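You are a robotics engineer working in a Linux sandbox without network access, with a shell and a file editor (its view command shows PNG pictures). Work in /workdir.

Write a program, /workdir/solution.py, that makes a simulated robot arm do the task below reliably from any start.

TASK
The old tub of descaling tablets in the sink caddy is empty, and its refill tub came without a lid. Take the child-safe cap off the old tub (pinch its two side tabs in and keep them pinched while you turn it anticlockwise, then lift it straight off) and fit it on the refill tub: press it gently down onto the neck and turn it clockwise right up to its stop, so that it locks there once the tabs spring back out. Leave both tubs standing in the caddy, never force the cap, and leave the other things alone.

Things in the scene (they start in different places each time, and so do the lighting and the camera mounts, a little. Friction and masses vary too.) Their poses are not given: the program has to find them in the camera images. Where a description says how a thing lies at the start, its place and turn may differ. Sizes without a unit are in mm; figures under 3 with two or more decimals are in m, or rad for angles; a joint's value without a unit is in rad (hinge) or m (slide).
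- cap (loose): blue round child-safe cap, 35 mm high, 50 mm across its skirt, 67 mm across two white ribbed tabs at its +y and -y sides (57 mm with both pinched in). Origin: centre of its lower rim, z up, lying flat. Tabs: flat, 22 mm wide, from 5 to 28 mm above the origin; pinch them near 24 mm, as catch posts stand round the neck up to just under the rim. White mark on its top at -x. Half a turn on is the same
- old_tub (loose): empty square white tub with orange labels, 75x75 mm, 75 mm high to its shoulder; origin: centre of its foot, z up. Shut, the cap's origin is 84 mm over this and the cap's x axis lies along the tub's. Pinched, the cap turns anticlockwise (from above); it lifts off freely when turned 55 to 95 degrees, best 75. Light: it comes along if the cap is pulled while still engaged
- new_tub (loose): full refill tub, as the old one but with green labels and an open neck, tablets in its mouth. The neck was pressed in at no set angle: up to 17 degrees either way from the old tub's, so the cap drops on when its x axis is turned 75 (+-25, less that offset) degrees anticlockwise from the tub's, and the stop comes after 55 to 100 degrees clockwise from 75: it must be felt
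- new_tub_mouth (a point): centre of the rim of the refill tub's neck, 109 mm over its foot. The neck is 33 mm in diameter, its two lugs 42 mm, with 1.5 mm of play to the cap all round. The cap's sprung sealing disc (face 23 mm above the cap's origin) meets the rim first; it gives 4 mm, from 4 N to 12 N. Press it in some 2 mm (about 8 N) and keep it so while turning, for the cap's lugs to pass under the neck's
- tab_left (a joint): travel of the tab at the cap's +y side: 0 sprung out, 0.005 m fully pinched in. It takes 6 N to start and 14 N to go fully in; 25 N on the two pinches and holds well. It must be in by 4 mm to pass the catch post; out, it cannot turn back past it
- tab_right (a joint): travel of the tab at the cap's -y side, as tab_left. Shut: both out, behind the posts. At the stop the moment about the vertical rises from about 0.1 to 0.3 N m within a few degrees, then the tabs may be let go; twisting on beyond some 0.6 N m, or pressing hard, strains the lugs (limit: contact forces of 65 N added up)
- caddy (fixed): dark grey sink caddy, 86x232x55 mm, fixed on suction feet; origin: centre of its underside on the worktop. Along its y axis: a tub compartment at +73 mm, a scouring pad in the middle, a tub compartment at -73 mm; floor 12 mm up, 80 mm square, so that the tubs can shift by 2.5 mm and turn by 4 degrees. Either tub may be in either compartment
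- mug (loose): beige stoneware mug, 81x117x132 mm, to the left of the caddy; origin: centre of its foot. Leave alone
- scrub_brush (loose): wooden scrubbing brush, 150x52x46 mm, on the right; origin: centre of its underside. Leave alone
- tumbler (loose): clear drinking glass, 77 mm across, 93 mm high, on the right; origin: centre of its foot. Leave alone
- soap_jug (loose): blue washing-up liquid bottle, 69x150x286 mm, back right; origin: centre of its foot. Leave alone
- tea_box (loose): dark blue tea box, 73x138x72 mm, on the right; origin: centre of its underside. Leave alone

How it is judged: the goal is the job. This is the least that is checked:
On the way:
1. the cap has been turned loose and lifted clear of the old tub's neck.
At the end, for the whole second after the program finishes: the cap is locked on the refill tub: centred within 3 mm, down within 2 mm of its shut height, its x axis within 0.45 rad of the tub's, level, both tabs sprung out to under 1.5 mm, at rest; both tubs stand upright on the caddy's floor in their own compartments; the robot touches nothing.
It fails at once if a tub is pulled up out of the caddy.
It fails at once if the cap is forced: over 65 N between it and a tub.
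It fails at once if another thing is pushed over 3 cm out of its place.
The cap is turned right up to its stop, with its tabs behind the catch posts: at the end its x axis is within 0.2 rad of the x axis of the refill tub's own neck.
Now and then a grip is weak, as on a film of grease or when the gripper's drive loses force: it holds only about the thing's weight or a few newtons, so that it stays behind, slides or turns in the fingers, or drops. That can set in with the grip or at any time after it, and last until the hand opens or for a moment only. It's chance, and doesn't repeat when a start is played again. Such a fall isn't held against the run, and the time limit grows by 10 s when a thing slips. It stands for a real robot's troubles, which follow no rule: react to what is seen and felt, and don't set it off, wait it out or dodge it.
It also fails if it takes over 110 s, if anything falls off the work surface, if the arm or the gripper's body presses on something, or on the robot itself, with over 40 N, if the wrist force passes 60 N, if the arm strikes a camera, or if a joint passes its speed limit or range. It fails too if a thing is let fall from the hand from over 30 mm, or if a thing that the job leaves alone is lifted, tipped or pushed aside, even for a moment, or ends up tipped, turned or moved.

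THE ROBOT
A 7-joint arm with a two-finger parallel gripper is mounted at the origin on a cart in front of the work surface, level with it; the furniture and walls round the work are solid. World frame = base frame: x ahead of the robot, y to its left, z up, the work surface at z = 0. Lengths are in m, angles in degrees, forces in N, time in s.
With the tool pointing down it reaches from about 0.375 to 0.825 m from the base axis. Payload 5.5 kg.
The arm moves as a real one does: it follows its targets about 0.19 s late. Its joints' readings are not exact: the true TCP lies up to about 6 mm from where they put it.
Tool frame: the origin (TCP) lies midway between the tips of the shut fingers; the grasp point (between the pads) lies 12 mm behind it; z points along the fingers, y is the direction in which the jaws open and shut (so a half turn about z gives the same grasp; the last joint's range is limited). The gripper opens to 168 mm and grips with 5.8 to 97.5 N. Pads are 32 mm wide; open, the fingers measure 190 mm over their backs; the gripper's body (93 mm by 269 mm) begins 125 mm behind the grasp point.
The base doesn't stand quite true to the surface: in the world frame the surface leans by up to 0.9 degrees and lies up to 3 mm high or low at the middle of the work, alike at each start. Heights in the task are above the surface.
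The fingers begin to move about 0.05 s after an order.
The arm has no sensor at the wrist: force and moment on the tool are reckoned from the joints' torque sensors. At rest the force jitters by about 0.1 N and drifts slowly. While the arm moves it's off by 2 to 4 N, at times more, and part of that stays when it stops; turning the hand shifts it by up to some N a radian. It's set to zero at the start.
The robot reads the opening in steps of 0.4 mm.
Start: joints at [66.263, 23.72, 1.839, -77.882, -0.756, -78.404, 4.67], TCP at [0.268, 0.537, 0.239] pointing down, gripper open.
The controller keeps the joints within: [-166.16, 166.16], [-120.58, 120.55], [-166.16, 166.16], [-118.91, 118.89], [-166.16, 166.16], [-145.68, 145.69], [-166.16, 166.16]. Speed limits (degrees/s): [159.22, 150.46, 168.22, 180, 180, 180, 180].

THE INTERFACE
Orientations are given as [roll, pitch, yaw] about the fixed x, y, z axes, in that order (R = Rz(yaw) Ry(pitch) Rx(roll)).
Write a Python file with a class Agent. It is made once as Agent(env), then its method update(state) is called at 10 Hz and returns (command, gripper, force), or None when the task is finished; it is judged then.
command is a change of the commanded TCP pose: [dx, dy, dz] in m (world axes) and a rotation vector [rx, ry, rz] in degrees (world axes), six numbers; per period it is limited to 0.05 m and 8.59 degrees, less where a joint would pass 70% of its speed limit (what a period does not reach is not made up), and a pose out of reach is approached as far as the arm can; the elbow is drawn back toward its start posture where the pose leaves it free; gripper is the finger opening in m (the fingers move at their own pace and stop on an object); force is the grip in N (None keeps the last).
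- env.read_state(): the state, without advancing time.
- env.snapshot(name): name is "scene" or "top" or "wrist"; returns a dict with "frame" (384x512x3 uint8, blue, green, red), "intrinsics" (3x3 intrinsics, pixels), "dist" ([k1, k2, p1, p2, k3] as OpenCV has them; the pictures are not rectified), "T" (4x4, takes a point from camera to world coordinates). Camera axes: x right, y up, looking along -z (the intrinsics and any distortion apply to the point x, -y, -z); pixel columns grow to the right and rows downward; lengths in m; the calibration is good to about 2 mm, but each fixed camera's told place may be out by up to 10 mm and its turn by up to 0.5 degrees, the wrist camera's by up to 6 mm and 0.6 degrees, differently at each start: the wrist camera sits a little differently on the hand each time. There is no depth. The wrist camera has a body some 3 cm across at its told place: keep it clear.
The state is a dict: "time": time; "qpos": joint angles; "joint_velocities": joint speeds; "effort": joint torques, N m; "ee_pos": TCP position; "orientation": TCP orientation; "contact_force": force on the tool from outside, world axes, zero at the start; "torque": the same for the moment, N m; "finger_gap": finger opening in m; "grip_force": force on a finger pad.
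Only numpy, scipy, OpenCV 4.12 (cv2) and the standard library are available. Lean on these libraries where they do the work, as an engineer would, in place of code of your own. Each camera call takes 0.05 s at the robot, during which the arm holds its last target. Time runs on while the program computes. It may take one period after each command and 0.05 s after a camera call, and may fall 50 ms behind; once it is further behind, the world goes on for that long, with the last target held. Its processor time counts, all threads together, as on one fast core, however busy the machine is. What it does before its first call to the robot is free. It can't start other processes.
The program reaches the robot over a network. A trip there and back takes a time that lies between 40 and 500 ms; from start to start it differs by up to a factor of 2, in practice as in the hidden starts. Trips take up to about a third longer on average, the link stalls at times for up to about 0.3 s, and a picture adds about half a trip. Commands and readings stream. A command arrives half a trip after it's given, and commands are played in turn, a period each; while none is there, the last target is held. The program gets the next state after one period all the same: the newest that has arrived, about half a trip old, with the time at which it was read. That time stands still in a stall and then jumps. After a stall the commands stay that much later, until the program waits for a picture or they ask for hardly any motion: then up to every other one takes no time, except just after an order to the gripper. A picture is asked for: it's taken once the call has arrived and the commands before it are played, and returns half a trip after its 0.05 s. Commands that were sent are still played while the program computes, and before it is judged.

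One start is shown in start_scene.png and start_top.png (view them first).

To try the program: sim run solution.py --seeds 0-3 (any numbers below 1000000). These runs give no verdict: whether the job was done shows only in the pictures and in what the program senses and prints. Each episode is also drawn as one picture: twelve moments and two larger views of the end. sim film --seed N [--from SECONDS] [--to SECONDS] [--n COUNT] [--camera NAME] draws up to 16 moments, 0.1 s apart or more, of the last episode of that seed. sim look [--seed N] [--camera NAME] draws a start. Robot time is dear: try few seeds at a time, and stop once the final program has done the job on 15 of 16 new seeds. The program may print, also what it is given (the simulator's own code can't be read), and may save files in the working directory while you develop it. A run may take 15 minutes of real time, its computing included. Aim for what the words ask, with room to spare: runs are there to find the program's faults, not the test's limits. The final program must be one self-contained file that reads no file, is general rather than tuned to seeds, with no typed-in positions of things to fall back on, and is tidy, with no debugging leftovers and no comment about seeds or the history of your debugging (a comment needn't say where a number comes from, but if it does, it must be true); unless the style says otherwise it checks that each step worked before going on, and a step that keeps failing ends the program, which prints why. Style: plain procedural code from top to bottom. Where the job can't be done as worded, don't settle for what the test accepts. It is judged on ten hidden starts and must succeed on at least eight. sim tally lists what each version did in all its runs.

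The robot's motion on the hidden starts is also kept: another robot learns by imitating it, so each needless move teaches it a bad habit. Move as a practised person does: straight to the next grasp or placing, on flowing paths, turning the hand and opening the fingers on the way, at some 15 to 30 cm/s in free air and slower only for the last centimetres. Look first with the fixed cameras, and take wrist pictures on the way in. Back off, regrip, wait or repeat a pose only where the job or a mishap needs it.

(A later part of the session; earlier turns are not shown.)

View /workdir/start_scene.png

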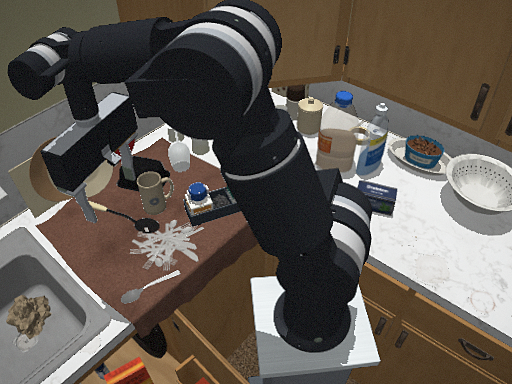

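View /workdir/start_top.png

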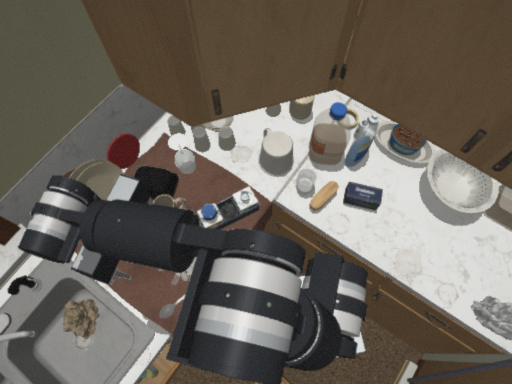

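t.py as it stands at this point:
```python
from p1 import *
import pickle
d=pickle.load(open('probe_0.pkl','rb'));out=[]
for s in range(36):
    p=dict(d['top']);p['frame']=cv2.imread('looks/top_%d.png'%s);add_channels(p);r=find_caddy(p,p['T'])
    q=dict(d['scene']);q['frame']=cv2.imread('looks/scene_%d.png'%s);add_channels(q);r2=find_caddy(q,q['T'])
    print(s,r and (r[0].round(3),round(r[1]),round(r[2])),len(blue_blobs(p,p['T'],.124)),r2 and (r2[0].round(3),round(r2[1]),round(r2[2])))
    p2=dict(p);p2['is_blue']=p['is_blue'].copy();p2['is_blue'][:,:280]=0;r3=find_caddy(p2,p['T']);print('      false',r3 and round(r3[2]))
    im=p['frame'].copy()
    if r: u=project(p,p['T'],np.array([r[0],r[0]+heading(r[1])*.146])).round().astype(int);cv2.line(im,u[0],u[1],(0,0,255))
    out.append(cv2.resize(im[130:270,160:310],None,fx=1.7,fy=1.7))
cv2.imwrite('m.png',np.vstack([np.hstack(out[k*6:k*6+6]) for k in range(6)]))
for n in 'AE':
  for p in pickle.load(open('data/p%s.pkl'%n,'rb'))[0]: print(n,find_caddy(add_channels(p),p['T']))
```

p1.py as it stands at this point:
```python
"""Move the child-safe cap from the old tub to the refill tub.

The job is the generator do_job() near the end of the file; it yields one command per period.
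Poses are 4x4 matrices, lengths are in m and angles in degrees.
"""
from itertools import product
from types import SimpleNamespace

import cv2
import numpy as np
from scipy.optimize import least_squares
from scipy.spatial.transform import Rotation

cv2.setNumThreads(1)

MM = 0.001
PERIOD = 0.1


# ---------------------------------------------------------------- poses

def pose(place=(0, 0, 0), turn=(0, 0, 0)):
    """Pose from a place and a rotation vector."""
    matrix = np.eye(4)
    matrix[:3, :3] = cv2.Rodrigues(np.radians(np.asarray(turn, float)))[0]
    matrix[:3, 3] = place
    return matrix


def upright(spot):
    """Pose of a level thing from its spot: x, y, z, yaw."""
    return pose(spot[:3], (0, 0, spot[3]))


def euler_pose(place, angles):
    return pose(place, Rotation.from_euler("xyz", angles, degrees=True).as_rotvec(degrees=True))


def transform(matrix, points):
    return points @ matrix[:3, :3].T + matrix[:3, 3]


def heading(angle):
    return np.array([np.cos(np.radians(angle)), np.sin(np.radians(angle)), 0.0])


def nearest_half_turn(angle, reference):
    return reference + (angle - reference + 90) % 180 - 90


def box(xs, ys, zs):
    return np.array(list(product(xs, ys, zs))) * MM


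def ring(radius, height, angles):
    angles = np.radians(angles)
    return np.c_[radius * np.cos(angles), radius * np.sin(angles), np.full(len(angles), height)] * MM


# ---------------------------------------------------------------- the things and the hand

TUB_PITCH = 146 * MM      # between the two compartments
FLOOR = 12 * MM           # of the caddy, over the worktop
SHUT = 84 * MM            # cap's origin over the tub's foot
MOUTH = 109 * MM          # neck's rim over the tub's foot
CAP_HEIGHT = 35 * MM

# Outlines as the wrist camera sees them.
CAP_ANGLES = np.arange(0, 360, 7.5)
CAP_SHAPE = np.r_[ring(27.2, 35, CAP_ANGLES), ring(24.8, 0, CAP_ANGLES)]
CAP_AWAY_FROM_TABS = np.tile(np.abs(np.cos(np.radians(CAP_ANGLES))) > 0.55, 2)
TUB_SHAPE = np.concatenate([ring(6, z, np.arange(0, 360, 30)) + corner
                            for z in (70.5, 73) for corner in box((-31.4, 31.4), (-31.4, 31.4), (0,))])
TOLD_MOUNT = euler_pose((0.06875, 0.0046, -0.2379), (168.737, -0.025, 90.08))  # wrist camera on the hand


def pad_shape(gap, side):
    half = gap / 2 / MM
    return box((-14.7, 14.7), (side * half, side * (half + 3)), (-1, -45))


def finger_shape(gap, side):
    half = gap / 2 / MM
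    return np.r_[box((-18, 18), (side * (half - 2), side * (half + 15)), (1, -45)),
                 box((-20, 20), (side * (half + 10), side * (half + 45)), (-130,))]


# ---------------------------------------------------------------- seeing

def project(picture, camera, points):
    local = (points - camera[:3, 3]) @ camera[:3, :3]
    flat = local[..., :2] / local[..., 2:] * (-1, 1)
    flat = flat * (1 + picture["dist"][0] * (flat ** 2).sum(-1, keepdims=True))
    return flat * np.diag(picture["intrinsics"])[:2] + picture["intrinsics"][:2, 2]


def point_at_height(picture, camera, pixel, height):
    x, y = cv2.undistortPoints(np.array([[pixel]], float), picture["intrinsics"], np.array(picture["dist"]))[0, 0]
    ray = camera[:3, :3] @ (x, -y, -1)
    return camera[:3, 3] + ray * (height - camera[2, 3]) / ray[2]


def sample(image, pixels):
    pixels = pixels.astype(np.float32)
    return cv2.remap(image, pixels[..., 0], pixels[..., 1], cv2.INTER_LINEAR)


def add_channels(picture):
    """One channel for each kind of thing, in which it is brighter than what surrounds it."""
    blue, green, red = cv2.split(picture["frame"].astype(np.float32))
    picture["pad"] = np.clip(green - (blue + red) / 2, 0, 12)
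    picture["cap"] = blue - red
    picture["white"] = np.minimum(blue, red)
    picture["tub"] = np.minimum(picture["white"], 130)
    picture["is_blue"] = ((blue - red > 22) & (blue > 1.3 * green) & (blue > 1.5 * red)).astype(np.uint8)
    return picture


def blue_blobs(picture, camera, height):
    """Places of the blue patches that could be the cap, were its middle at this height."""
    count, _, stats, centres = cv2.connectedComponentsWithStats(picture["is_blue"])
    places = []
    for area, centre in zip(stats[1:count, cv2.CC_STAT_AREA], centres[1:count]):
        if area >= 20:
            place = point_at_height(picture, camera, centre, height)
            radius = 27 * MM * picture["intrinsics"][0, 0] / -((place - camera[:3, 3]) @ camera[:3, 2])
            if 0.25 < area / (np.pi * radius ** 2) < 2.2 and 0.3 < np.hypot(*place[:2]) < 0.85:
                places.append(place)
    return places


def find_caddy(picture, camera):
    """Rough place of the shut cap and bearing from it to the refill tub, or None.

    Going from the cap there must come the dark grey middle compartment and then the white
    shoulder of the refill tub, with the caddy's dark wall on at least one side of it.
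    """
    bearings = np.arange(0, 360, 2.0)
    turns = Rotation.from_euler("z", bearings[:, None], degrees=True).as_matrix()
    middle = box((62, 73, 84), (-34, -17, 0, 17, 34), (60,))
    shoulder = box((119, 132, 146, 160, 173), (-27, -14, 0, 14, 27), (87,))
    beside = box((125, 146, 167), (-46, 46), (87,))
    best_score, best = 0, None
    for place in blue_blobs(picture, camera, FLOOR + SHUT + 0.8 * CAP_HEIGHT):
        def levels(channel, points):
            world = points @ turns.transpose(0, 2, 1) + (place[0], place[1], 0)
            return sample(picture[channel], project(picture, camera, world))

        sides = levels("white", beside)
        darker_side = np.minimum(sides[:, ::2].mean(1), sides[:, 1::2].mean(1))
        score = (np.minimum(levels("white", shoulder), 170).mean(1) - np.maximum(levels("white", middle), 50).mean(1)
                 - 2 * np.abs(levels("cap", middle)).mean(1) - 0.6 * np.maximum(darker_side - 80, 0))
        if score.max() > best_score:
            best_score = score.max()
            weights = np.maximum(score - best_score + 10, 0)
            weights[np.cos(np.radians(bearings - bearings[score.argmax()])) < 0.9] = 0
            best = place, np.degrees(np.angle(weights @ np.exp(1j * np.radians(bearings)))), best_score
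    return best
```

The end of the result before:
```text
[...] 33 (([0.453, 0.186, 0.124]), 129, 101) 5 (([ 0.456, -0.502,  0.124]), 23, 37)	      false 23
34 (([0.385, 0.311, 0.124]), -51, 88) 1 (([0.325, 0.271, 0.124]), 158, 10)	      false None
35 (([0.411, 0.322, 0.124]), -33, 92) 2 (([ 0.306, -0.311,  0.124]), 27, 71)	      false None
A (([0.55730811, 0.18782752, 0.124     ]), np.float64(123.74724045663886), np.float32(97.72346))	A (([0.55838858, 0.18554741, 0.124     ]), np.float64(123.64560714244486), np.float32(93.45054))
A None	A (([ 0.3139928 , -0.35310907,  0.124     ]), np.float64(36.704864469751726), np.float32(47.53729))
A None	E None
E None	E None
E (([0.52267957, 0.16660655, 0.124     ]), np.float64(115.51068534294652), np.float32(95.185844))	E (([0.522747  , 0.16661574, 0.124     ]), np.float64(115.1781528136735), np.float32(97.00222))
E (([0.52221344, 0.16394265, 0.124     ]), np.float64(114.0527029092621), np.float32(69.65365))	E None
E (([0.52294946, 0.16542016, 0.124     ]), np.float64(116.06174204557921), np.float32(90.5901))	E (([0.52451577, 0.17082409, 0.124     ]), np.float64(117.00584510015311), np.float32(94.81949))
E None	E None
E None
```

```bash
cd /workdir; sed -i 's/best_score, best = 0, None/best_score, best = 50, None/; s/1j \* np.radians(bearings)))), best_score/1j * np.radians(bearings))))/' p1.py
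cat > p2.py <<'E'


def outline(pixels):
    """Points round the convex outline of projected corners: as weights of the corners, and outward normals."""
    first = cv2.convexHull(pixels.astype(np.float32), returnPoints=False)[:, 0]
    second = np.roll(first, -1)
    sides = pixels[second] - pixels[first]
    lengths = np.hypot(*sides.T)
    ends = np.cumsum(lengths)
    along = np.arange(0.5, ends[-1], 2.0)
    side = np.searchsorted(ends, along)
    back = ((ends[side] - along) / lengths[side])[:, None]
    corners = np.eye(len(pixels))
    weights = back * corners[first[side]] + (1 - back) * corners[second[side]]
    return weights, sides[side, ::-1] * (1, -1) / lengths[side, None]


def best_shift(channel, points, normals, reach, contrast):
    """Shift in pixels that lays an outline best on the edges of a channel."""
    shifts = np.mgrid[-reach:reach + 1, -reach:reach + 1].reshape(2, -1).T
    moved = points + shifts[:, None]
    drop = sample(channel, moved - 1.5 * normals) - sample(channel, moved + 1.5 * normals)
    return shifts[np.clip(drop, 0, 3 * contrast).sum(1).argmax()]


def find_edges(channel, points, normals, reach, contrast):
    """Steepest outward fall of a channel near each point, and whether there is one."""
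    offsets = np.arange(-reach - 1, reach + 1.1, 0.25)
    profile = sample(channel, points[:, None] + normals[:, None] * offsets[:, None])
    drop, offsets = profile[:, :-8] - profile[:, 8:], offsets[4:-4]
    peak, height = drop.argmax(1), drop.max(1)
    weights = np.maximum(drop - 0.6 * height[:, None], 0) * (np.abs(offsets - offsets[peak, None]) < 1.3)
    offset = weights @ offsets / (weights.sum(1) + 1e-9)
    return points + normals * offset[:, None], (height > contrast) & (peak > 0) & (peak < len(offsets) - 1)


def fit_outlines(channel, contrast, corners_of, start, spread, hidden=None, usable=None, search=8):
    """Fit parameters, known to `spread` about `start`, so that convex shapes lie on a channel's edges.

    corners_of(parameters) lists each shape's projected corners. Returns the parameters and the number
    of outline points that agree with them.
    """
    start, spread = np.asarray(start, float), np.asarray(spread, float)
    scaled = np.zeros(len(start))
    for reach, tolerance in ((4, 1.0), (2.5, 0.6), (2, 0.5)):
        matches = []
        for pixels in corners_of(start + scaled * spread):
            weights, normals = outline(pixels)
            keep = np.ones(len(weights), bool) if usable is None else weights @ usable > 0.99
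            if hidden is not None:
                keep &= sample(hidden, (weights @ pixels)[None])[0] == 0
            if keep.sum() < 10:
                return start, 0
            weights, normals = weights[keep], normals[keep]
            points = weights @ pixels
            edges, found = find_edges(channel, points + best_shift(channel, points, normals, search, contrast),
                                      normals, reach, contrast)
            matches.append((weights[found], normals[found], edges[found]))
        search = 0

        def misfit(scaled):
            gaps = [((weights @ pixels - edges) * normals).sum(1) / tolerance
                    for pixels, (weights, normals, edges) in zip(corners_of(start + scaled * spread), matches)]
            return np.concatenate(gaps + [scaled])

        result = least_squares(misfit, scaled, loss="soft_l1", ftol=1e-4, max_nfev=12)
        scaled = result.x
    return start + scaled * spread, int((np.abs(result.fun[:-len(start)]) < 1.5).sum())


def fit_mount(picture, gap):
    """Where the wrist camera really sits on the hand, from the pads of the open fingers; None if unclear."""
    def mount_of(error):
        return TOLD_MOUNT @ pose(error[:3], error[3:])

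    def corners_of(error):
        mount = mount_of(error)
        return [project(picture, mount, pad_shape(gap, side)) for side in (-1, 1)]

    error, agreeing = fit_outlines(picture["pad"], 4, corners_of, np.zeros(6), [3 * MM] * 3 + [0.2] * 3, search=14)
    return mount_of(error) if agreeing > 70 else None


def hide(picture, points):
    """Mark the part of the picture behind a convex thing as hidden."""
    pixels = project(picture, picture["camera"], points)
    cv2.fillConvexPoly(picture["hidden"], cv2.convexHull(np.clip(pixels, -2000, 2000).astype(np.int32)), 1)


def place_camera(picture, mount, gap):
    """Add the hand's and the camera's pose to a wrist picture, and what the hand hides."""
    picture["hand"] = picture["T"] @ np.linalg.inv(TOLD_MOUNT)
    picture["camera"] = picture["hand"] @ mount
    picture["hidden"] = np.zeros(picture["frame"].shape[:2], np.float32)
    picture["hidden"][int(project(picture, mount, np.array([0.024, 0, -0.115]))[1]):] = 1
    for side in (-1, 1):
        hide(picture, transform(picture["hand"], finger_shape(gap, side)))


def fit_tub(picture, guess, spread, search=8):
    """Spot of a tub's foot from the outline of its shoulder, and the number of agreeing points."""
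    def corners_of(spot):
        return [project(picture, picture["camera"], transform(upright(spot), TUB_SHAPE))]

    return fit_outlines(picture["tub"], 25, corners_of, guess, spread, picture["hidden"], search=search)


def fit_cap(picture, guess, spread, search=8):
    """Pose of the cap from its outline, and the number of agreeing points. `spread`: x, y, z and tilt."""
    def pose_of(change):
        return guess @ pose(change[:3], (*change[3:], 0))

    def corners_of(change):
        return [project(picture, picture["camera"], transform(pose_of(change), CAP_SHAPE))]

    change, agreeing = fit_outlines(picture["cap"], 15, corners_of, np.zeros(5), (*spread, spread[-1]),
                                    picture["hidden"], CAP_AWAY_FROM_TABS, search)
    return pose_of(change), agreeing


def turn_by_marks(picture, cap):
    """How far the white marks on the cap's top are turned from where its pose has them (-90 to 90)."""
    stroke = np.linspace(0, 1, 5)[:, None]
    chevrons = [(0, 21.5 * y, 35) + stroke * (4.5 * x, 4 * y, 0) for x in (-1, 1) for y in (-1, 1)]
    marks = np.concatenate(chevrons + [(-20.5, 0, 35) + stroke * (-5, 0, 0)]) * MM
    turns = np.arange(0, 360, 1.0)
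    points = marks @ Rotation.from_euler("z", turns[:, None], degrees=True).as_matrix().transpose(0, 2, 1)
    pixels = project(picture, picture["camera"], transform(cap, points))
    blueness = sample(picture["cap"] / (picture["cap"] + 2 * picture["white"] + 10), pixels)
    seen = sample(picture["hidden"], pixels) == 0
    score = ((np.median(blueness) - blueness) * seen).sum(1)
    weights = np.maximum(score - 0.75 * score.max(), 0) * (np.cos(np.radians(turns - turns[score.argmax()])) > 0.98)
    return nearest_half_turn(np.degrees(np.angle(weights @ np.exp(1j * np.radians(turns)))), 0)


def yaw_of(matrix):
    return np.degrees(np.arctan2(matrix[1, 0], matrix[0, 0]))


# ---------------------------------------------------------------- holding the cap clear of the wall cabinet

# The wall cabinet overhangs the work. Its faces, measured by touch along its normal: (distance, lower edge).
CABINET_NORMAL, CABINET_ALONG = heading(10.66), heading(100.66)
CARCASS, DOOR, HANDLE = (0.686, 0.300), (0.666, 0.353), (0.640, 0.385)
HANDLE_SPAN = (0.085, 0.120)
HAND_POINTS = np.concatenate([box(np.linspace(-33, 33, 5), (-134.5, 134.5), np.linspace(-261, -140, 25)),
                              box((-33, 33), np.linspace(-134.5, 134.5, 25), (-261,)),
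                              box((54, 86), (-12, 20), (-254, -222)),
                              ring(55, -444, np.arange(0, 360, 30))])


def cabinet_gap(hand):
    """Least distance from the gripper's body, the camera and the wrist to the cabinet."""
    points = transform(hand, HAND_POINTS)
    depth, along = points @ CABINET_NORMAL, points @ CABINET_ALONG
    carcass, door, handle = (np.maximum(face - depth, edge - points[:, 2]) for face, edge in (CARCASS, DOOR, HANDLE))
    handle = np.maximum(handle, np.maximum(HANDLE_SPAN[0] - along, along - HANDLE_SPAN[1]))
    return min(carcass.min(), door.min(), handle.min())


def grip_pose(lean):
    """Pose of the hand in the cap's frame when it pinches the tabs leaning toward the cap's +y side.

    Leaning, the pad on the -y side bears on its tab's upper edge, and the other pad's tip low on its tab.
    """
    sin, cos = np.sin(np.radians(lean)), np.cos(np.radians(lean))
    low_tip = np.interp(abs(lean), (0, 12, 20), (12, 8, 4.5))
    fingers, jaws = np.array([0, -sin, -cos]), np.array([0, -cos, sin])
    place = -fingers * (28.5 * abs(sin) + low_tip * cos) + jaws * sin * (28 + max(low_tip, 5)) / 2
    return pose(place * MM, (180 - lean, 0, 0))
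E
cat p1.py p2.py > vis.py; cat > t.py <<'E'
from vis import *
import pickle,time
np.set_printoptions(precision=1,suppress=True,linewidth=200)
print(grip_pose(15)*100)
for n,idx in (('A',(0,1)),('E',(3,4,5,7,8))):
  for k in idx:
    p=pickle.load(open('data/p%s.pkl'%n,'rb'))[0][k];t=time.process_time();add_channels(p)
    M=fit_mount(p,.0899);t1=time.process_time();place_camera(p,M,.0899)
    c,b=find_caddy(p,p['camera']);yaw=nearest_half_turn(b+90,40);t2=time.process_time()
    cap,n1=fit_cap(p,upright((*c[:2],.093,yaw)),(.01,.01,.004,.01));dy=turn_by_marks(p,cap)
    tub,n2=fit_tub(p,(*(cap[:3,3]+.146*heading(b))[:2],.008,yaw),(.01,.01,.004,5))
    E=np.linalg.inv(TOLD_MOUNT)@M
    print(n,E[:3,3]*1e3,cv2.Rodrigues(E[:3,:3])[0].ravel()*573,'cap',cap[:3,3]*1e3,round(yaw+dy,1),n1,'tub',tub*[1e3,1e3,1e3,1],n2,np.array([t1-t,t2-t1,time.process_time()-t2])*1e3)
for s,cf,far,near,th in pickle.load(open('data/dist.pkl','rb')):
    if th<-90:continue
    r=[]
    for lean in (0,5,10,15,18,20,23):
        G=grip_pose(lean);g=1
        for xy in (far,near):
            g=min([g]+[cabinet_gap(upright((*xy,.093,th+90+a))@G) for a in range(-20,76,5)]+[cabinet_gap(upright((*xy,.093+.03,th+90+70))@G)])
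        r.append(g*1e3)
    print(s,cf,th,np.array(r))
E
python3 t.py
```

```text
[[100.    0.    0.    0. ]
 [  0.  -96.6 -25.9  -0.1]
 [  0.   25.9 -96.6   1.5]
 [  0.    0.    0.  100. ]]
A [-3.7  3.5 -0.4] [ 1.2 -5.4 -1.3] cap [561.2 186.1  93.2] 35.4 47 tub [479.4 307.8  10.2  33.6] 98 [84.   8.1 71. ]
A [-3.7  3.4 -0.4] [ 1.3 -5.4 -1.9] cap [561.  184.2  91.3] 35.3 39 tub [478.5 306.5   7.9  33.5] 125 [70.5  8.2 78.2]
E [-0.9 -2.1  4.5] [ 0.6 -1.5 -1.6] cap [521.8 163.3  92.7] 25.1 28 tub [458.5 294.9   9.   25.8] 120 [59.3  6.8 77.8]
E [-0.8 -2.   4.4] [ 0.3 -1.4 -1.6] cap [521.8 163.3  92.6] 25.1 28 tub [458.4 294.9   8.9  25.8] 119 [61.9  7.8 84.9]
E [-0.7 -2.2  4.5] [ 0.9 -1.2 -1.5] cap [520.7 163.9  93.2] 25.0 51 tub [457.5 294.1   9.8  25.9] 53 [58.7  7.4 70.8]
E [-0.9 -2.1  4.5] [ 0.5 -1.7 -1.4] cap [521.5 163.9  93.3] 25.3 45 tub [457.8 294.5   7.8  25.9] 94 [66.6  8.7 69.9]
E [-0.7 -1.9  4.4] [ 0.1 -1.2 -2.4] cap [522.3 161.7  91.8] 22.7 24 tub [458.4 294.5   7.3  25.7] 115 [60.9  7.7 84.7]
0 True -56.5 [-43.  -35.8 -18.5 -13.7  -4.3  -0.6   1.8]
1 True -32.5 [-38.8 -20.9  -5.9  -2.    0.5   6.2  12.9]
2 True -69.0 [-44.7 -42.8 -24.5  -9.4  -6.   -7.4  -9.5]
3 True -56.5 [-59.2 -54.  -34.6 -18.5 -10.4  -5.3  -3.3]
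4 True -64.5 [-16.    1.8   3.6  14.8  24.2  26.5  25.4]
5 False -45.0 [13.4 27.6 42.3 54.7 61.8 64.9 72.9]
6 False -81.0 [-43.  -25.3  -9.6  -5.5 -11.5 -16.8 -24.8]
7 True -43.5 [-40.3 -21.  -11.1  -5.4   3.5   8.6  17.5]
9 False -42.5 [-11.    3.5  16.   28.7  34.1  39.3  45.4]
10 True -77.5 [ 5.7 18.6 27.2 27.  29.4 31.4 28.4]
11 False -53.5 [-21.  -12.5  -5.   11.   19.7  25.4  31.8]
12 True -42.5 [-11.    0.8  17.4  31.6  38.9  43.8  50.1]
13 True -54.5 [-11.   -7.6   8.7  23.4  30.9  36.2  42.9]
14 False -49.5 [-91.3 -71.9 -64.2 -47.1 -36.6 -31.1 -24.8]
15 False -70.5 [ 1.2 20.  35.7 40.3 39.3 42.1 39.5]
16 True -50.0 [-11.  -10.1   7.5  23.3  30.7  36.2  42.6]
17 False -57.0 [-43.  -37.  -19.5  -9.9  -6.   -0.6   1.8]
18 False -39.0 [-43.  -25.7  -9.6  -2.6   3.6   3.7  12.6]
19 False -66.0 [-11.   -2.5  12.9  26.6  34.1  39.2  37.8]
20 False -78.0 [ 6.8 13.7 18.8 27.  29.4 31.4 28.5]
21 False -51.5 [ 6.  22.6 37.7 51.2 58.1 62.1 65.6]
22 False -50.5 [-54.1 -51.2 -32.8 -17.3  -8.   -3.5   1.8]
23 True -57.0 [-44.3 -39.8 -22.   -8.5  -2.6  -0.6   1.8]
25 True -49.0 [-10.4   6.2  19.7  33.6  39.2  42.9  45.3]
26 False -58.0 [27.9 47.  62.  72.6 80.4 81.7 82. ]
27 True -78.5 [-43.  -34.5 -17.7  -7.5 -14.8 -19.5 -26.6]
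28 True -50.5 [-15.5  -9.1  -0.7  14.9  24.1  28.6  36.1]
29 True -47.0 [ 2.5 21.3 36.9 49.3 56.7 60.1 66.5]
30 False -61.0 [ 66.6  82.6  95.2 106.3 113.6 116.2 115.8]
32 False -40.5 [-74.4 -57.1 -52.  -35.5 -26.7 -20.7 -13.8]
33 True -48.5 [ 1.8 20.7 36.4 48.8 56.3 59.9 66.1]
34 False -54.0 [23.5 42.3 56.5 67.7 74.  80.2 82.7]
35 False -35.0 [-29.1 -11.6  -2.2   1.6   9.6  14.3  22.2]
/workdir/vis.py:287: RuntimeWarning: divide by zero encountered in divide
  blueness = sample(picture["cap"] / (picture["cap"] + 2 * picture["white"] + 10), pixels)
```

```bash
cd /workdir; sed -i 's|picture\["cap"\] / (picture\["cap"\] + 2 \* picture\["white"\] + 10)|picture["cap"] / (np.abs(picture["cap"]) + 2 * picture["white"] + 10)|' p2.py
cat > ex.py <<'E'

import pickle
np.set_printoptions(precision=2,suppress=True,linewidth=200)
def step(arm,t):
    c=np.r_[t[:3,3]-arm.target[:3,3],Rotation.from_matrix(t[:3,:3]@arm.target[:3,:3].T).as_rotvec(degrees=True)];arm.target=t
    yield c,arm.gap,arm.force
def hold(arm,n):
    for _ in range(n): yield from step(arm,arm.target)
def ease(T):
    n=max(2,int(np.ceil(T/PERIOD)));return (1-np.cos(np.pi*np.arange(1,n+1)/n))/2
def glide(arm,goal,via=None,speed=.17,rate=45):
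    s=arm.target;a,b=s[:3,3],goal[:3,3];via=(a+b)/2 if via is None else via
    rv=Rotation.from_matrix(goal[:3,:3]@s[:3,:3].T).as_rotvec(degrees=True)
    L=(np.linalg.norm(via-a)+np.linalg.norm(b-via)+np.linalg.norm(b-a))/2
    for u in ease(max(L/speed+.3,np.linalg.norm(rv)/rate)):
        t=pose(turn=rv*u)@s;t[:3,3]=(1-u)**2*a+2*u*(1-u)*via+u*u*b
        yield from step(arm,t)
def capmove(arm,spot,T):
    a=arm.spot.copy()
    for u in ease(T):
        arm.spot=a+(np.array(spot)-a)*u; yield from step(arm,upright(arm.spot)@arm.G)
def creep(arm,d):
    arm.spot=arm.spot+d; yield from step(arm,upright(arm.spot)@arm.G)
def hand_of(st): return euler_pose(st['ee_pos'],st['orientation'])
def snap(arm,tag):
    p=arm.env.snapshot('wrist');p['gap']=arm.env.read_state()['finger_gap'];p['tag']=tag;arm.pics.append(dict(p));arm.tag=tag;return add_channels(p)
def look(arm,tag):
    p=snap(arm,tag);arm.mount=fit_mount(p,p['gap']);place_camera(p,arm.mount,p['gap'])
    c,b=find_caddy(p,p['camera']);yaw=nearest_half_turn(b+90,40)
    cap,n1=fit_cap(p,upright((*c[:2],.093,yaw)),(.01,.01,.004,.01));yaw+=turn_by_marks(p,cap)
    tub,n2=fit_tub(p,(*(cap[:3,3]+.146*heading(b))[:2],.008,yaw),(.01,.01,.004,5))
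    print(tag,'cap',cap[:3,3]*1e3,round(yaw,1),n1,'tub',tub*[1e3,1e3,1e3,1],n2)
    return np.r_[cap[:3,3],yaw],tub
def inhand(arm,tag):
    p=snap(arm,tag);place_camera(p,arm.mount,p['gap']);g=p['hand']@np.linalg.inv(arm.G)
    cap,n=fit_cap(p,g,(.003,.003,.003,3));d=np.linalg.inv(g)@cap
    print(tag,'in hand',d[:3,3]*1e3,Rotation.from_matrix(d[:3,:3]).as_rotvec(degrees=True),round(turn_by_marks(p,cap),1),n,'gap',p['gap'],'world',cap[:3,3]*1e3)
    return p,cap
def approach(arm,G):
    top=add_channels(arm.env.snapshot('top'));c,b=find_caddy(top,top['T']);yaw=nearest_half_turn(b+90,40)
    arm.gap=.09;arm.G=G
    yield from glide(arm,upright((*(c-.05*heading(yaw)+.04*heading(yaw+90))[:2],.18,yaw))@G)
    look(arm,'look1'); cap,tub=look(arm,'look1b')
    yield from glide(arm,upright(cap+np.r_[-.02*heading(yaw)[:2],.035,0])@G)
    cap,tub2=look(arm,'look2')
    return cap,tub
class Agent:
    def __init__(s,env):
        st=env.read_state();s.arm=SimpleNamespace(env=env,state=st,target=pose(st['ee_pos'],(0,0,0))@euler_pose((0,0,0),st['orientation']),gap=.168,force=25,pics=[],tag='',spot=np.zeros(4),G=np.eye(4));s.gen=job(s.arm);s.log=[]
    def update(s,st):
        a=s.arm;a.state=st;c=next(s.gen,None);s.log.append((st,a.spot.copy(),a.G,a.tag,a.gap))
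        if c is None or len(s.log)%10==0: pickle.dump((a.pics,s.log),open('data/ex.pkl','wb'))
        return c
E
cat > j1.py <<'E'
def job(arm):
    G=grip_pose(0);cap,tub=yield from approach(arm,G)
    yield from glide(arm,upright(cap)@G,via=(upright(cap+[0,0,.025,0])@G)[:3,3],speed=.08);arm.spot=cap.copy();arm.tag='close'
    yield from hold(arm,2);arm.gap=.045
    yield from hold(arm,12);inhand(arm,'gripped');arm.tag='turn'
    yield from capmove(arm,cap+[0,0,0,75],2.2);yield from hold(arm,7);arm.tag='lift'
    yield from capmove(arm,arm.spot+[0,0,.033,0],1.);inhand(arm,'lifted')
    yield from capmove(arm,(*tub[:2],cap[2]+.034,tub[3]+75),1.3);yield from hold(arm,2)
    p,c=inhand(arm,'above');hide(p,transform(c,np.r_[CAP_SHAPE*[1.08,1.08,1],box((-16,16),(-31,31),(0,30))]));t,n=fit_tub(p,tub,(.003,.003,.001,2),3);print(t*[1e3,1e3,1e3,1],n)
    d=t[:2]-c[:2,3];print('corr',d*1e3);g=(p['hand']@np.linalg.inv(arm.G))[:2,3]+d
    yield from capmove(arm,(*g,cap[2]+.029,tub[3]+75),.5);yield from hold(arm,6);f0=arm.state['contact_force'][2];arm.tag='down'
    while arm.state['contact_force'][2]-f0<6 and arm.spot[2]>cap[2]-.005: yield from creep(arm,[0,0,-.0004 if arm.spot[2]>cap[2]+.006 else -.00015,0])
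    yield from hold(arm,6);inhand(arm,'pressed');arm.tag='cw';t0=arm.state['torque'][2]
    if arm.spot[2]<cap[2]+.005:
        while arm.state['torque'][2]-t0<.25 and arm.spot[3]>tub[3]-30: yield from creep(arm,[0,0,0,-2 if arm.spot[3]>tub[3]+30 else -.5])
    yield from hold(arm,6);inhand(arm,'stop');arm.tag='open'
    for g in np.arange(.057,.072,.001): arm.gap=g;yield from hold(arm,1)
    arm.gap=.09;yield from hold(arm,3)
    yield from capmove(arm,arm.spot+np.r_[-.02*heading(arm.spot[3])[:2],.05,0],.8);snap(arm,'end')
E
cat > show.py <<'E'
from vis import *
import pickle,sys
np.set_printoptions(precision=2,suppress=True,linewidth=200,floatmode='fixed',sign=' ')
P,L=pickle.load(open(sys.argv[1],'rb'));k=int(sys.argv[2]);t0=float(sys.argv[3]) if len(sys.argv)>3 else 0;t1=float(sys.argv[4]) if len(sys.argv)>4 else 999
for st,spot,G,tag,gap in L[::k]:
    if not spot.any() or not t0<=st['time']<=t1:continue
    c=euler_pose(st['ee_pos'],st['orientation'])@np.linalg.inv(G)
    print('%5.1f %-7s cmd z%6.1f y%6.1f | z%6.1f y%6.1f F'%(st['time'],tag,spot[2]*1e3,spot[3],c[2,3]*1e3,yaw_of(c)),st['contact_force'].round(1),'Tz %5.2f gap %.1f gf %.1f'%(st['torque'][2],st['finger_gap']*1e3,st['grip_force']))
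im=[]
for p in P:
    a=cv2.resize(p['frame'][110:280,130:380],None,fx=2,fy=2,interpolation=cv2.INTER_CUBIC);cv2.putText(a,p['tag'],(5,20),0,.7,(0,255,255),2);im.append(a)
im+=[im[0]*0]*(-len(im)%3)
cv2.imwrite('m.png',np.vstack([np.hstack(im[k:k+3]) for k in range(0,len(im),3)]))
E
cat p1.py p2.py > vis.py; cat vis.py ex.py j1.py > probe.py; sim run probe.py --seeds 26; cp data/ex.pkl data/ex1.pkl; python3 show.py data/ex1.pkl 2
```

View /workdir/m.png

```text
seed 26: ran (32.97 s)
  peaks (forces smoothed over 0.04 s; joint_speed as a share of its limit): {'wrist_N': 12.8, 'joint_speed': 0.28}
  printed:
    look1 cap [364.03 292.56  90.78] 34.5 48 tub [447.89 173.17   9.06  34.61] 90
    look1b cap [363.92 293.74  92.7 ] 34.5 49 tub [448.39 173.61   8.44  35.04] 88
    look2 cap [364.4  292.91  92.8 ] 34.1 50 tub [448.09 173.     9.33  34.76] 106
    gripped in hand [-0.68 -0.34  1.34] [-0.82 -0.29 -0.  ] 0.5 31 gap 0.056677 world [363.96 293.21  93.51]
    lifted in hand [-0.96 -0.57  0.71] [-1.48  0.81  0.  ] 0.2 30 gap 0.056316 world [365.56 292.81 124.01]
    above in hand [-0.73 -0.29  0.88] [-0.79 -0.25  0.  ] 0.4 30 gap 0.056316 world [448.55 173.93 128.3 ]
    [447.16 171.86   7.8   34.47] 61
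    corr [-1.39 -2.07]
    pressed in hand [-1.06 -0.32  0.87] [-1.43  1.7  -0.  ] -0.6 25 gap 0.056316 world [447.56 171.75  96.31]
    stop in hand [-0.89 -0.43  1.17] [-0.96  0.12 -0.  ] 0.4 31 gap 0.056677 world [446.08 171.53  94.76]
seed 26 drawn, picture: /workdir/pics/film_10_26.png
1 run
  6.2 close   cmd z  92.8 y  34.1 | z 117.7 y  34.3 F [ 0.10  1.60  1.20] Tz -0.16 gap 89.9 gf 0.0
  6.5 close   cmd z  92.8 y  34.1 | z 106.3 y  34.2 F [ 0.50  1.50  0.10] Tz -0.07 gap 89.9 gf 0.0
  6.7 close   cmd z  92.8 y  34.1 | z  96.8 y  34.2 F [ 0.90  1.50  0.20] Tz  0.01 gap 89.9 gf 0.0
  6.8 close   cmd z  92.8 y  34.1 | z  93.9 y  34.1 F [ 1.30  1.60 -0.00] Tz  0.06 gap 89.5 gf 0.0
  7.0 close   cmd z  92.8 y  34.1 | z  93.4 y  34.2 F [ 1.40  0.50  8.20] Tz  0.10 gap 56.7 gf 22.8
  7.2 close   cmd z  92.8 y  34.1 | z  93.2 y  34.1 F [ 3.20 -0.40  8.40] Tz  0.10 gap 56.7 gf 25.0
  7.5 close   cmd z  92.8 y  34.1 | z  92.9 y  34.1 F [ 2.90 -0.70  9.30] Tz  0.17 gap 56.7 gf 25.0
  8.4 turn    cmd z  92.8 y  35.6 | z  92.0 y  34.1 F [  3.50   0.40  11.10] Tz  0.19 gap 56.7 gf 25.0
  8.6 turn    cmd z  92.8 y  40.1 | z  92.0 y  34.1 F [  3.50   0.40  11.10] Tz  0.20 gap 56.7 gf 25.0
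  8.8 turn    cmd z  92.8 y  47.1 | z  92.0 y  34.1 F [  3.60   0.40  11.10] Tz  0.20 gap 56.7 gf 25.0
  9.0 turn    cmd z  92.8 y  56.0 | z  92.0 y  34.6 F [  3.10   0.90  10.90] Tz  0.15 gap 56.7 gf 25.0
  9.2 turn    cmd z  92.8 y  66.3 | z  91.9 y  37.2 F [  1.90   1.30  10.80] Tz  0.12 gap 56.7 gf 25.0
  9.4 turn    cmd z  92.8 y  77.0 | z  91.9 y  42.9 F [  1.00   0.30  11.40] Tz  0.15 gap 56.7 gf 25.0
  9.6 turn    cmd z  92.8 y  87.2 | z  91.9 y  50.3 F [  1.80   1.40  10.70] Tz  0.30 gap 56.7 gf 25.0
  9.8 turn    cmd z  92.8 y  96.2 | z  91.9 y  60.1 F [  1.90   1.40  11.10] Tz  0.37 gap 56.7 gf 25.0
 10.0 turn    cmd z  92.8 y 103.2 | z  91.9 y  70.5 F [  0.80   0.80  10.50] Tz  0.19 gap 56.7 gf 25.0
 10.2 turn    cmd z  92.8 y 107.6 | z  91.9 y  80.9 F [-0.40  0.00 11.00] Tz -0.07 gap 56.7 gf 25.0
 10.4 turn    cmd z  92.8 y 109.1 | z  91.9 y  90.6 F [  0.40   0.80  11.20] Tz  0.17 gap 56.7 gf 25.0
 10.6 turn    cmd z  92.8 y 109.1 | z  91.9 y  98.8 F [  0.30   2.20  10.80] Tz  0.36 gap 56.7 gf 25.0
 10.8 turn    cmd z  92.8 y 109.1 | z  91.9 y 104.7 F [  0.80   2.50  10.90] Tz  0.51 gap 56.7 gf 25.0
 11.0 turn    cmd z  92.8 y 109.1 | z  91.9 y 108.0 F [  0.30   2.20  11.00] Tz  0.42 gap 56.7 gf 25.0
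 11.2 lift    cmd z  93.6 y 109.1 | z  91.9 y 108.9 F [  0.40   5.00  11.20] Tz  0.55 gap 56.7 gf 25.0
 11.4 lift    cmd z  99.6 y 109.1 | z  92.2 y 109.1 F [ 1.60  5.60  9.90] Tz  0.59 gap 56.7 gf 25.0
 11.6 lift    cmd z 109.3 y 109.1 | z  92.6 y 109.1 F [ 1.00  3.80  8.70] Tz  0.56 gap 56.7 gf 25.0
 11.8 lift    cmd z 119.0 y 109.1 | z  92.7 y 109.1 F [-0.50  2.60  8.30] Tz  0.52 gap 56.7 gf 25.0
 12.0 lift    cmd z 125.0 y 109.1 | z  94.3 y 109.1 F [ 0.50  1.80  4.40] Tz  0.37 gap 56.3 gf 25.0
 12.2 lifted  cmd z 125.8 y 109.1 | z 100.6 y 109.1 F [ 0.60  3.10 -5.00] Tz  0.47 gap 56.3 gf 25.0
 13.1 lifted  cmd z 125.9 y 109.2 | z 126.1 y 109.1 F [ 1.10  1.50 -2.50] Tz  0.38 gap 56.3 gf 25.0
 13.3 lifted  cmd z 126.1 y 109.4 | z 126.1 y 109.1 F [ 1.00  1.40 -2.50] Tz  0.37 gap 56.3 gf 25.0
 13.5 lifted  cmd z 126.4 y 109.6 | z 126.4 y 109.2 F [ 0.90  1.60 -2.30] Tz  0.36 gap 56.3 gf 25.0
 13.7 lifted  cmd z 126.6 y 109.8 | z 127.0 y 109.5 F [ 0.10  3.20 -2.90] Tz  0.46 gap 56.3 gf 25.0
 13.9 lifted  cmd z 126.7 y 110.0 | z 128.3 y 109.5 F [-0.00  2.70 -2.40] Tz  0.39 gap 56.3 gf 25.0
 14.1 lifted  cmd z 126.8 y 110.0 | z 128.5 y 109.6 F [ 0.80  2.00 -1.60] Tz  0.42 gap 56.3 gf 25.0
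 14.3 lifted  cmd z 126.8 y 110.0 | z 128.7 y 109.7 F [ 0.80  3.90 -3.30] Tz  0.70 gap 56.3 gf 25.0
 15.2 above   cmd z 125.1 y 110.0 | z 127.5 y 110.0 F [-0.10  0.50 -2.90] Tz  0.06 gap 56.3 gf 25.0
 15.4 above   cmd z 122.3 y 110.0 | z 127.5 y 110.0 F [-0.10  0.80 -3.10] Tz  0.11 gap 56.3 gf 25.0
 15.6 above   cmd z 121.8 y 110.0 | z 127.4 y 110.0 F [-0.20  0.90 -3.00] Tz  0.12 gap 56.3 gf 25.0
 15.8 above   cmd z 121.8 y 110.0 | z 127.2 y 110.0 F [-0.20  0.20 -3.00] Tz  0.01 gap 56.3 gf 25.0
 16.0 above   cmd z 121.8 y 110.0 | z 125.6 y 110.0 F [ 0.10  0.60 -2.90] Tz  0.06 gap 56.3 gf 25.0
 16.2 down    cmd z 121.4 y 110.0 | z 122.8 y 110.0 F [ 0.90  0.30 -2.60] Tz  0.19 gap 56.3 gf 25.0
 16.4 down    cmd z 120.6 y 110.0 | z 122.3 y 110.0 F [ 1.30  0.40 -2.50] Tz  0.24 gap 56.3 gf 25.0
 16.6 down    cmd z 119.8 y 110.0 | z 122.0 y 110.1 F [ 1.10  0.50 -2.40] Tz  0.22 gap 56.3 gf 25.0
 16.8 down    cmd z 119.0 y 110.0 | z 121.8 y 110.1 F [ 0.90  0.70 -2.50] Tz  0.23 gap 56.3 gf 25.0
 17.0 down    cmd z 118.2 y 110.0 | z 121.4 y 110.1 F [ 0.70  0.40 -2.30] Tz  0.16 gap 56.3 gf 25.0
 17.2 down    cmd z 117.4 y 110.0 | z 120.9 y 110.1 F [ 0.70  0.20 -2.30] Tz  0.12 gap 56.3 gf 25.0
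 17.4 down    cmd z 116.6 y 110.0 | z 120.4 y 110.0 F [ 0.70  0.20 -2.40] Tz  0.13 gap 56.3 gf 25.0
 17.6 down    cmd z 115.8 y 110.0 | z 119.7 y 110.0 F [ 0.60  0.40 -2.60] Tz  0.14 gap 56.3 gf 25.0
 17.8 down    cmd z 115.0 y 110.0 | z 118.5 y 110.0 F [ 0.40  0.30 -2.80] Tz  0.09 gap 56.3 gf 25.0
 18.0 down    cmd z 114.2 y 110.0 | z 117.6 y 110.0 F [ 0.90  0.30 -3.00] Tz  0.16 gap 56.3 gf 25.0
 18.2 down    cmd z 113.4 y 110.0 | z 116.8 y 110.0 F [ 0.70  0.50 -3.00] Tz  0.17 gap 56.3 gf 25.0
 18.4 down    cmd z 112.6 y 110.0 | z 116.0 y 110.0 F [ 0.60  0.80 -2.90] Tz  0.20 gap 56.3 gf 25.0
 18.6 down    cmd z 111.8 y 110.0 | z 115.2 y 110.0 F [ 0.70  0.50 -3.10] Tz  0.19 gap 56.3 gf 25.0
 18.8 down    cmd z 111.0 y 110.0 | z 114.4 y 110.0 F [ 0.90  0.70 -2.80] Tz  0.22 gap 56.3 gf 25.0
 19.0 down    cmd z 110.2 y 110.0 | z 113.6 y 110.0 F [ 0.80  0.70 -2.50] Tz  0.23 gap 56.3 gf 25.0
 19.2 down    cmd z 109.4 y 110.0 | z 112.8 y 110.0 F [ 0.80  0.80 -2.80] Tz  0.24 gap 56.3 gf 25.0
 19.4 down    cmd z 108.6 y 110.0 | z 112.0 y 110.0 F [ 0.50  1.00 -2.60] Tz  0.22 gap 56.3 gf 25.0
 19.6 down    cmd z 107.8 y 110.0 | z 111.2 y 110.0 F [ 0.40  0.70 -2.60] Tz  0.15 gap 56.3 gf 25.0
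 19.8 down    cmd z 107.0 y 110.0 | z 110.4 y 110.0 F [ 0.30  0.60 -2.30] Tz  0.12 gap 56.3 gf 25.0
 20.0 down    cmd z 106.2 y 110.0 | z 109.6 y 110.0 F [ 0.50  0.50 -2.30] Tz  0.15 gap 56.3 gf 25.0
 20.2 down    cmd z 105.4 y 110.0 | z 108.8 y 110.0 F [ 0.90  0.70 -2.20] Tz  0.22 gap 56.3 gf 25.0
 20.4 down    cmd z 104.6 y 110.0 | z 108.0 y 110.0 F [ 0.80  0.80 -2.50] Tz  0.23 gap 56.3 gf 25.0
 20.6 down    cmd z 103.8 y 110.0 | z 107.2 y 110.0 F [ 0.80  0.90 -2.60] Tz  0.24 gap 56.3 gf 25.0
 20.8 down    cmd z 103.0 y 110.0 | z 106.4 y 110.0 F [ 1.10  0.80 -2.50] Tz  0.27 gap 56.3 gf 25.0
 21.0 down    cmd z 102.2 y 110.0 | z 105.6 y 110.0 F [ 0.80  0.70 -2.40] Tz  0.23 gap 56.3 gf 25.0
 21.2 down    cmd z 101.4 y 110.0 | z 104.8 y 110.0 F [ 0.90  1.10 -2.40] Tz  0.29 gap 56.3 gf 25.0
 21.4 down    cmd z 100.6 y 110.0 | z 104.0 y 110.0 F [ 0.70  1.10 -2.20] Tz  0.26 gap 56.3 gf 25.0
 21.6 down    cmd z  99.8 y 110.0 | z 103.2 y 110.0 F [ 0.90  0.90 -2.30] Tz  0.25 gap 56.3 gf 25.0
 21.8 down    cmd z  99.0 y 110.0 | z 102.4 y 110.0 F [ 0.70  0.70 -2.50] Tz  0.21 gap 56.3 gf 25.0
 22.0 down    cmd z  98.5 y 110.0 | z 101.6 y 110.0 F [ 1.00  0.90 -2.50] Tz  0.27 gap 56.3 gf 25.0
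 22.2 down    cmd z  98.2 y 110.0 | z 100.8 y 110.1 F [ 0.90  0.40 -2.40] Tz  0.18 gap 56.3 gf 25.0
 22.4 down    cmd z  97.9 y 110.0 | z 100.0 y 110.1 F [ 1.30  0.70 -2.20] Tz  0.29 gap 56.3 gf 25.0
 22.6 down    cmd z  97.6 y 110.0 | z  99.2 y 110.0 F [ 1.30  0.30 -2.10] Tz  0.22 gap 56.3 gf 25.0
 22.8 down    cmd z  97.3 y 110.0 | z  98.8 y 110.0 F [ 1.50  0.10 -2.00] Tz  0.22 gap 56.3 gf 25.0
 23.0 down    cmd z  97.0 y 110.0 | z  98.5 y 110.0 F [ 1.50  0.00 -2.10] Tz  0.23 gap 56.3 gf 25.0
 23.2 down    cmd z  96.7 y 110.0 | z  98.3 y 110.0 F [ 1.50  0.10 -1.90] Tz  0.23 gap 56.3 gf 25.0
 23.4 down    cmd z  96.4 y 110.0 | z  98.0 y 110.0 F [ 1.40  0.00 -1.80] Tz  0.19 gap 56.3 gf 25.0
 23.6 down    cmd z  96.1 y 110.0 | z  97.7 y 110.0 F [ 1.40  0.20 -1.80] Tz  0.21 gap 56.3 gf 25.0
 23.8 down    cmd z  95.8 y 110.0 | z  97.4 y 110.0 F [ 1.50  0.10 -1.90] Tz  0.20 gap 56.3 gf 25.0
 24.0 down    cmd z  95.5 y 110.0 | z  97.1 y 110.0 F [ 1.50  0.10 -1.10] Tz  0.24 gap 56.3 gf 25.0
 24.2 down    cmd z  95.2 y 110.0 | z  96.9 y 110.0 F [ 0.90 -0.20  2.50] Tz  0.26 gap 56.3 gf 25.0
 24.4 down    cmd z  94.9 y 110.0 | z  96.6 y 110.0 F [ 0.80  0.40  3.40] Tz  0.29 gap 56.3 gf 25.0
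 24.6 down    cmd z  94.9 y 110.0 | z  96.2 y 110.0 F [ 1.30 -1.30  4.10] Tz  0.24 gap 56.3 gf 25.0
 24.8 down    cmd z  94.9 y 110.0 | z  95.9 y 110.0 F [ 0.80 -0.80  4.70] Tz  0.20 gap 56.3 gf 25.0
 25.0 down    cmd z  94.9 y 110.0 | z  95.7 y 110.0 F [ 0.60 -0.60  5.20] Tz  0.19 gap 56.3 gf 25.0
 25.9 cw      cmd z  94.9 y 106.0 | z  95.4 y 110.0 F [ 0.80 -1.20  5.50] Tz  0.20 gap 56.3 gf 25.0
 26.1 cw      cmd z  94.9 y 102.0 | z  95.5 y 110.0 F [ 0.80 -1.10  5.50] Tz  0.21 gap 56.3 gf 25.0
 26.3 cw      cmd z  94.9 y  98.0 | z  95.4 y 110.0 F [ 0.80 -1.20  5.50] Tz  0.20 gap 56.3 gf 25.0
 26.5 cw      cmd z  94.9 y  94.0 | z  94.8 y 108.3 F [ 3.10 -1.00  7.70] Tz  0.17 gap 56.3 gf 25.0
 26.7 cw      cmd z  94.9 y  90.0 | z  93.9 y 104.5 F [ 4.20  2.00  9.80] Tz  0.40 gap 56.7 gf 25.0
 26.9 cw      cmd z  94.9 y  90.0 | z  93.7 y 100.6 F [  2.80   0.60  10.40] Tz  0.46 gap 56.7 gf 25.0
 27.1 cw      cmd z  94.9 y  90.0 | z  93.7 y  96.6 F [ 2.00  0.40  9.40] Tz  0.30 gap 56.7 gf 25.0
 27.3 cw      cmd z  94.9 y  90.0 | z  93.7 y  92.6 F [ 1.70  1.30  9.80] Tz  0.36 gap 56.7 gf 25.0
 28.2 open    cmd z  94.9 y  90.0 | z  93.6 y  90.1 F [ 1.80  2.00  9.80] Tz  0.38 gap 56.7 gf 25.0
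 28.4 open    cmd z  94.9 y  90.0 | z  93.6 y  90.1 F [ 1.80  1.90  9.80] Tz  0.38 gap 56.7 gf 25.0
 28.6 open    cmd z  94.9 y  90.0 | z  93.6 y  90.1 F [ 1.80  2.00  9.80] Tz  0.38 gap 56.7 gf 25.0
 28.8 open    cmd z  94.9 y  90.0 | z  93.6 y  90.1 F [ 1.40 -1.40  9.60] Tz  0.36 gap 58.5 gf 12.4
 29.0 open    cmd z  94.9 y  90.0 | z  93.5 y  90.0 F [ 6.60 -1.50  9.50] Tz  0.30 gap 60.3 gf 7.9
 29.2 open    cmd z  94.9 y  90.0 | z  93.5 y  90.1 F [ 9.20 -1.30  9.10] Tz  0.22 gap 62.1 gf 4.3
 29.4 open    cmd z  94.9 y  90.0 | z  93.2 y  90.0 F [ 0.40  1.20 -0.00] Tz  0.15 gap 63.9 gf 0.0
 29.6 open    cmd z  94.9 y  90.0 | z  93.6 y  90.0 F [ 0.30  0.70 -0.40] Tz  0.13 gap 66.1 gf 0.0
 29.8 open    cmd z  94.9 y  90.0 | z  94.9 y  90.0 F [-0.20  1.10 -1.00] Tz  0.07 gap 67.9 gf 0.0
 30.0 open    cmd z 102.2 y  90.0 | z  95.3 y  90.0 F [-0.20  1.00 -1.20] Tz  0.05 gap 70.0 gf 0.0
 30.2 open    cmd z 119.9 y  90.0 | z  95.5 y  90.0 F [-0.20  0.90 -1.30] Tz  0.06 gap 83.8 gf 0.0
 30.4 open    cmd z 137.5 y  90.0 | z  95.7 y  90.0 F [-0.10  0.80 -1.20] Tz  0.05 gap 89.9 gf 0.0
 30.6 open    cmd z 144.9 y  90.0 | z  97.3 y  90.0 F [ 0.30  0.80 -1.40] Tz  0.07 gap 89.9 gf 0.0
```

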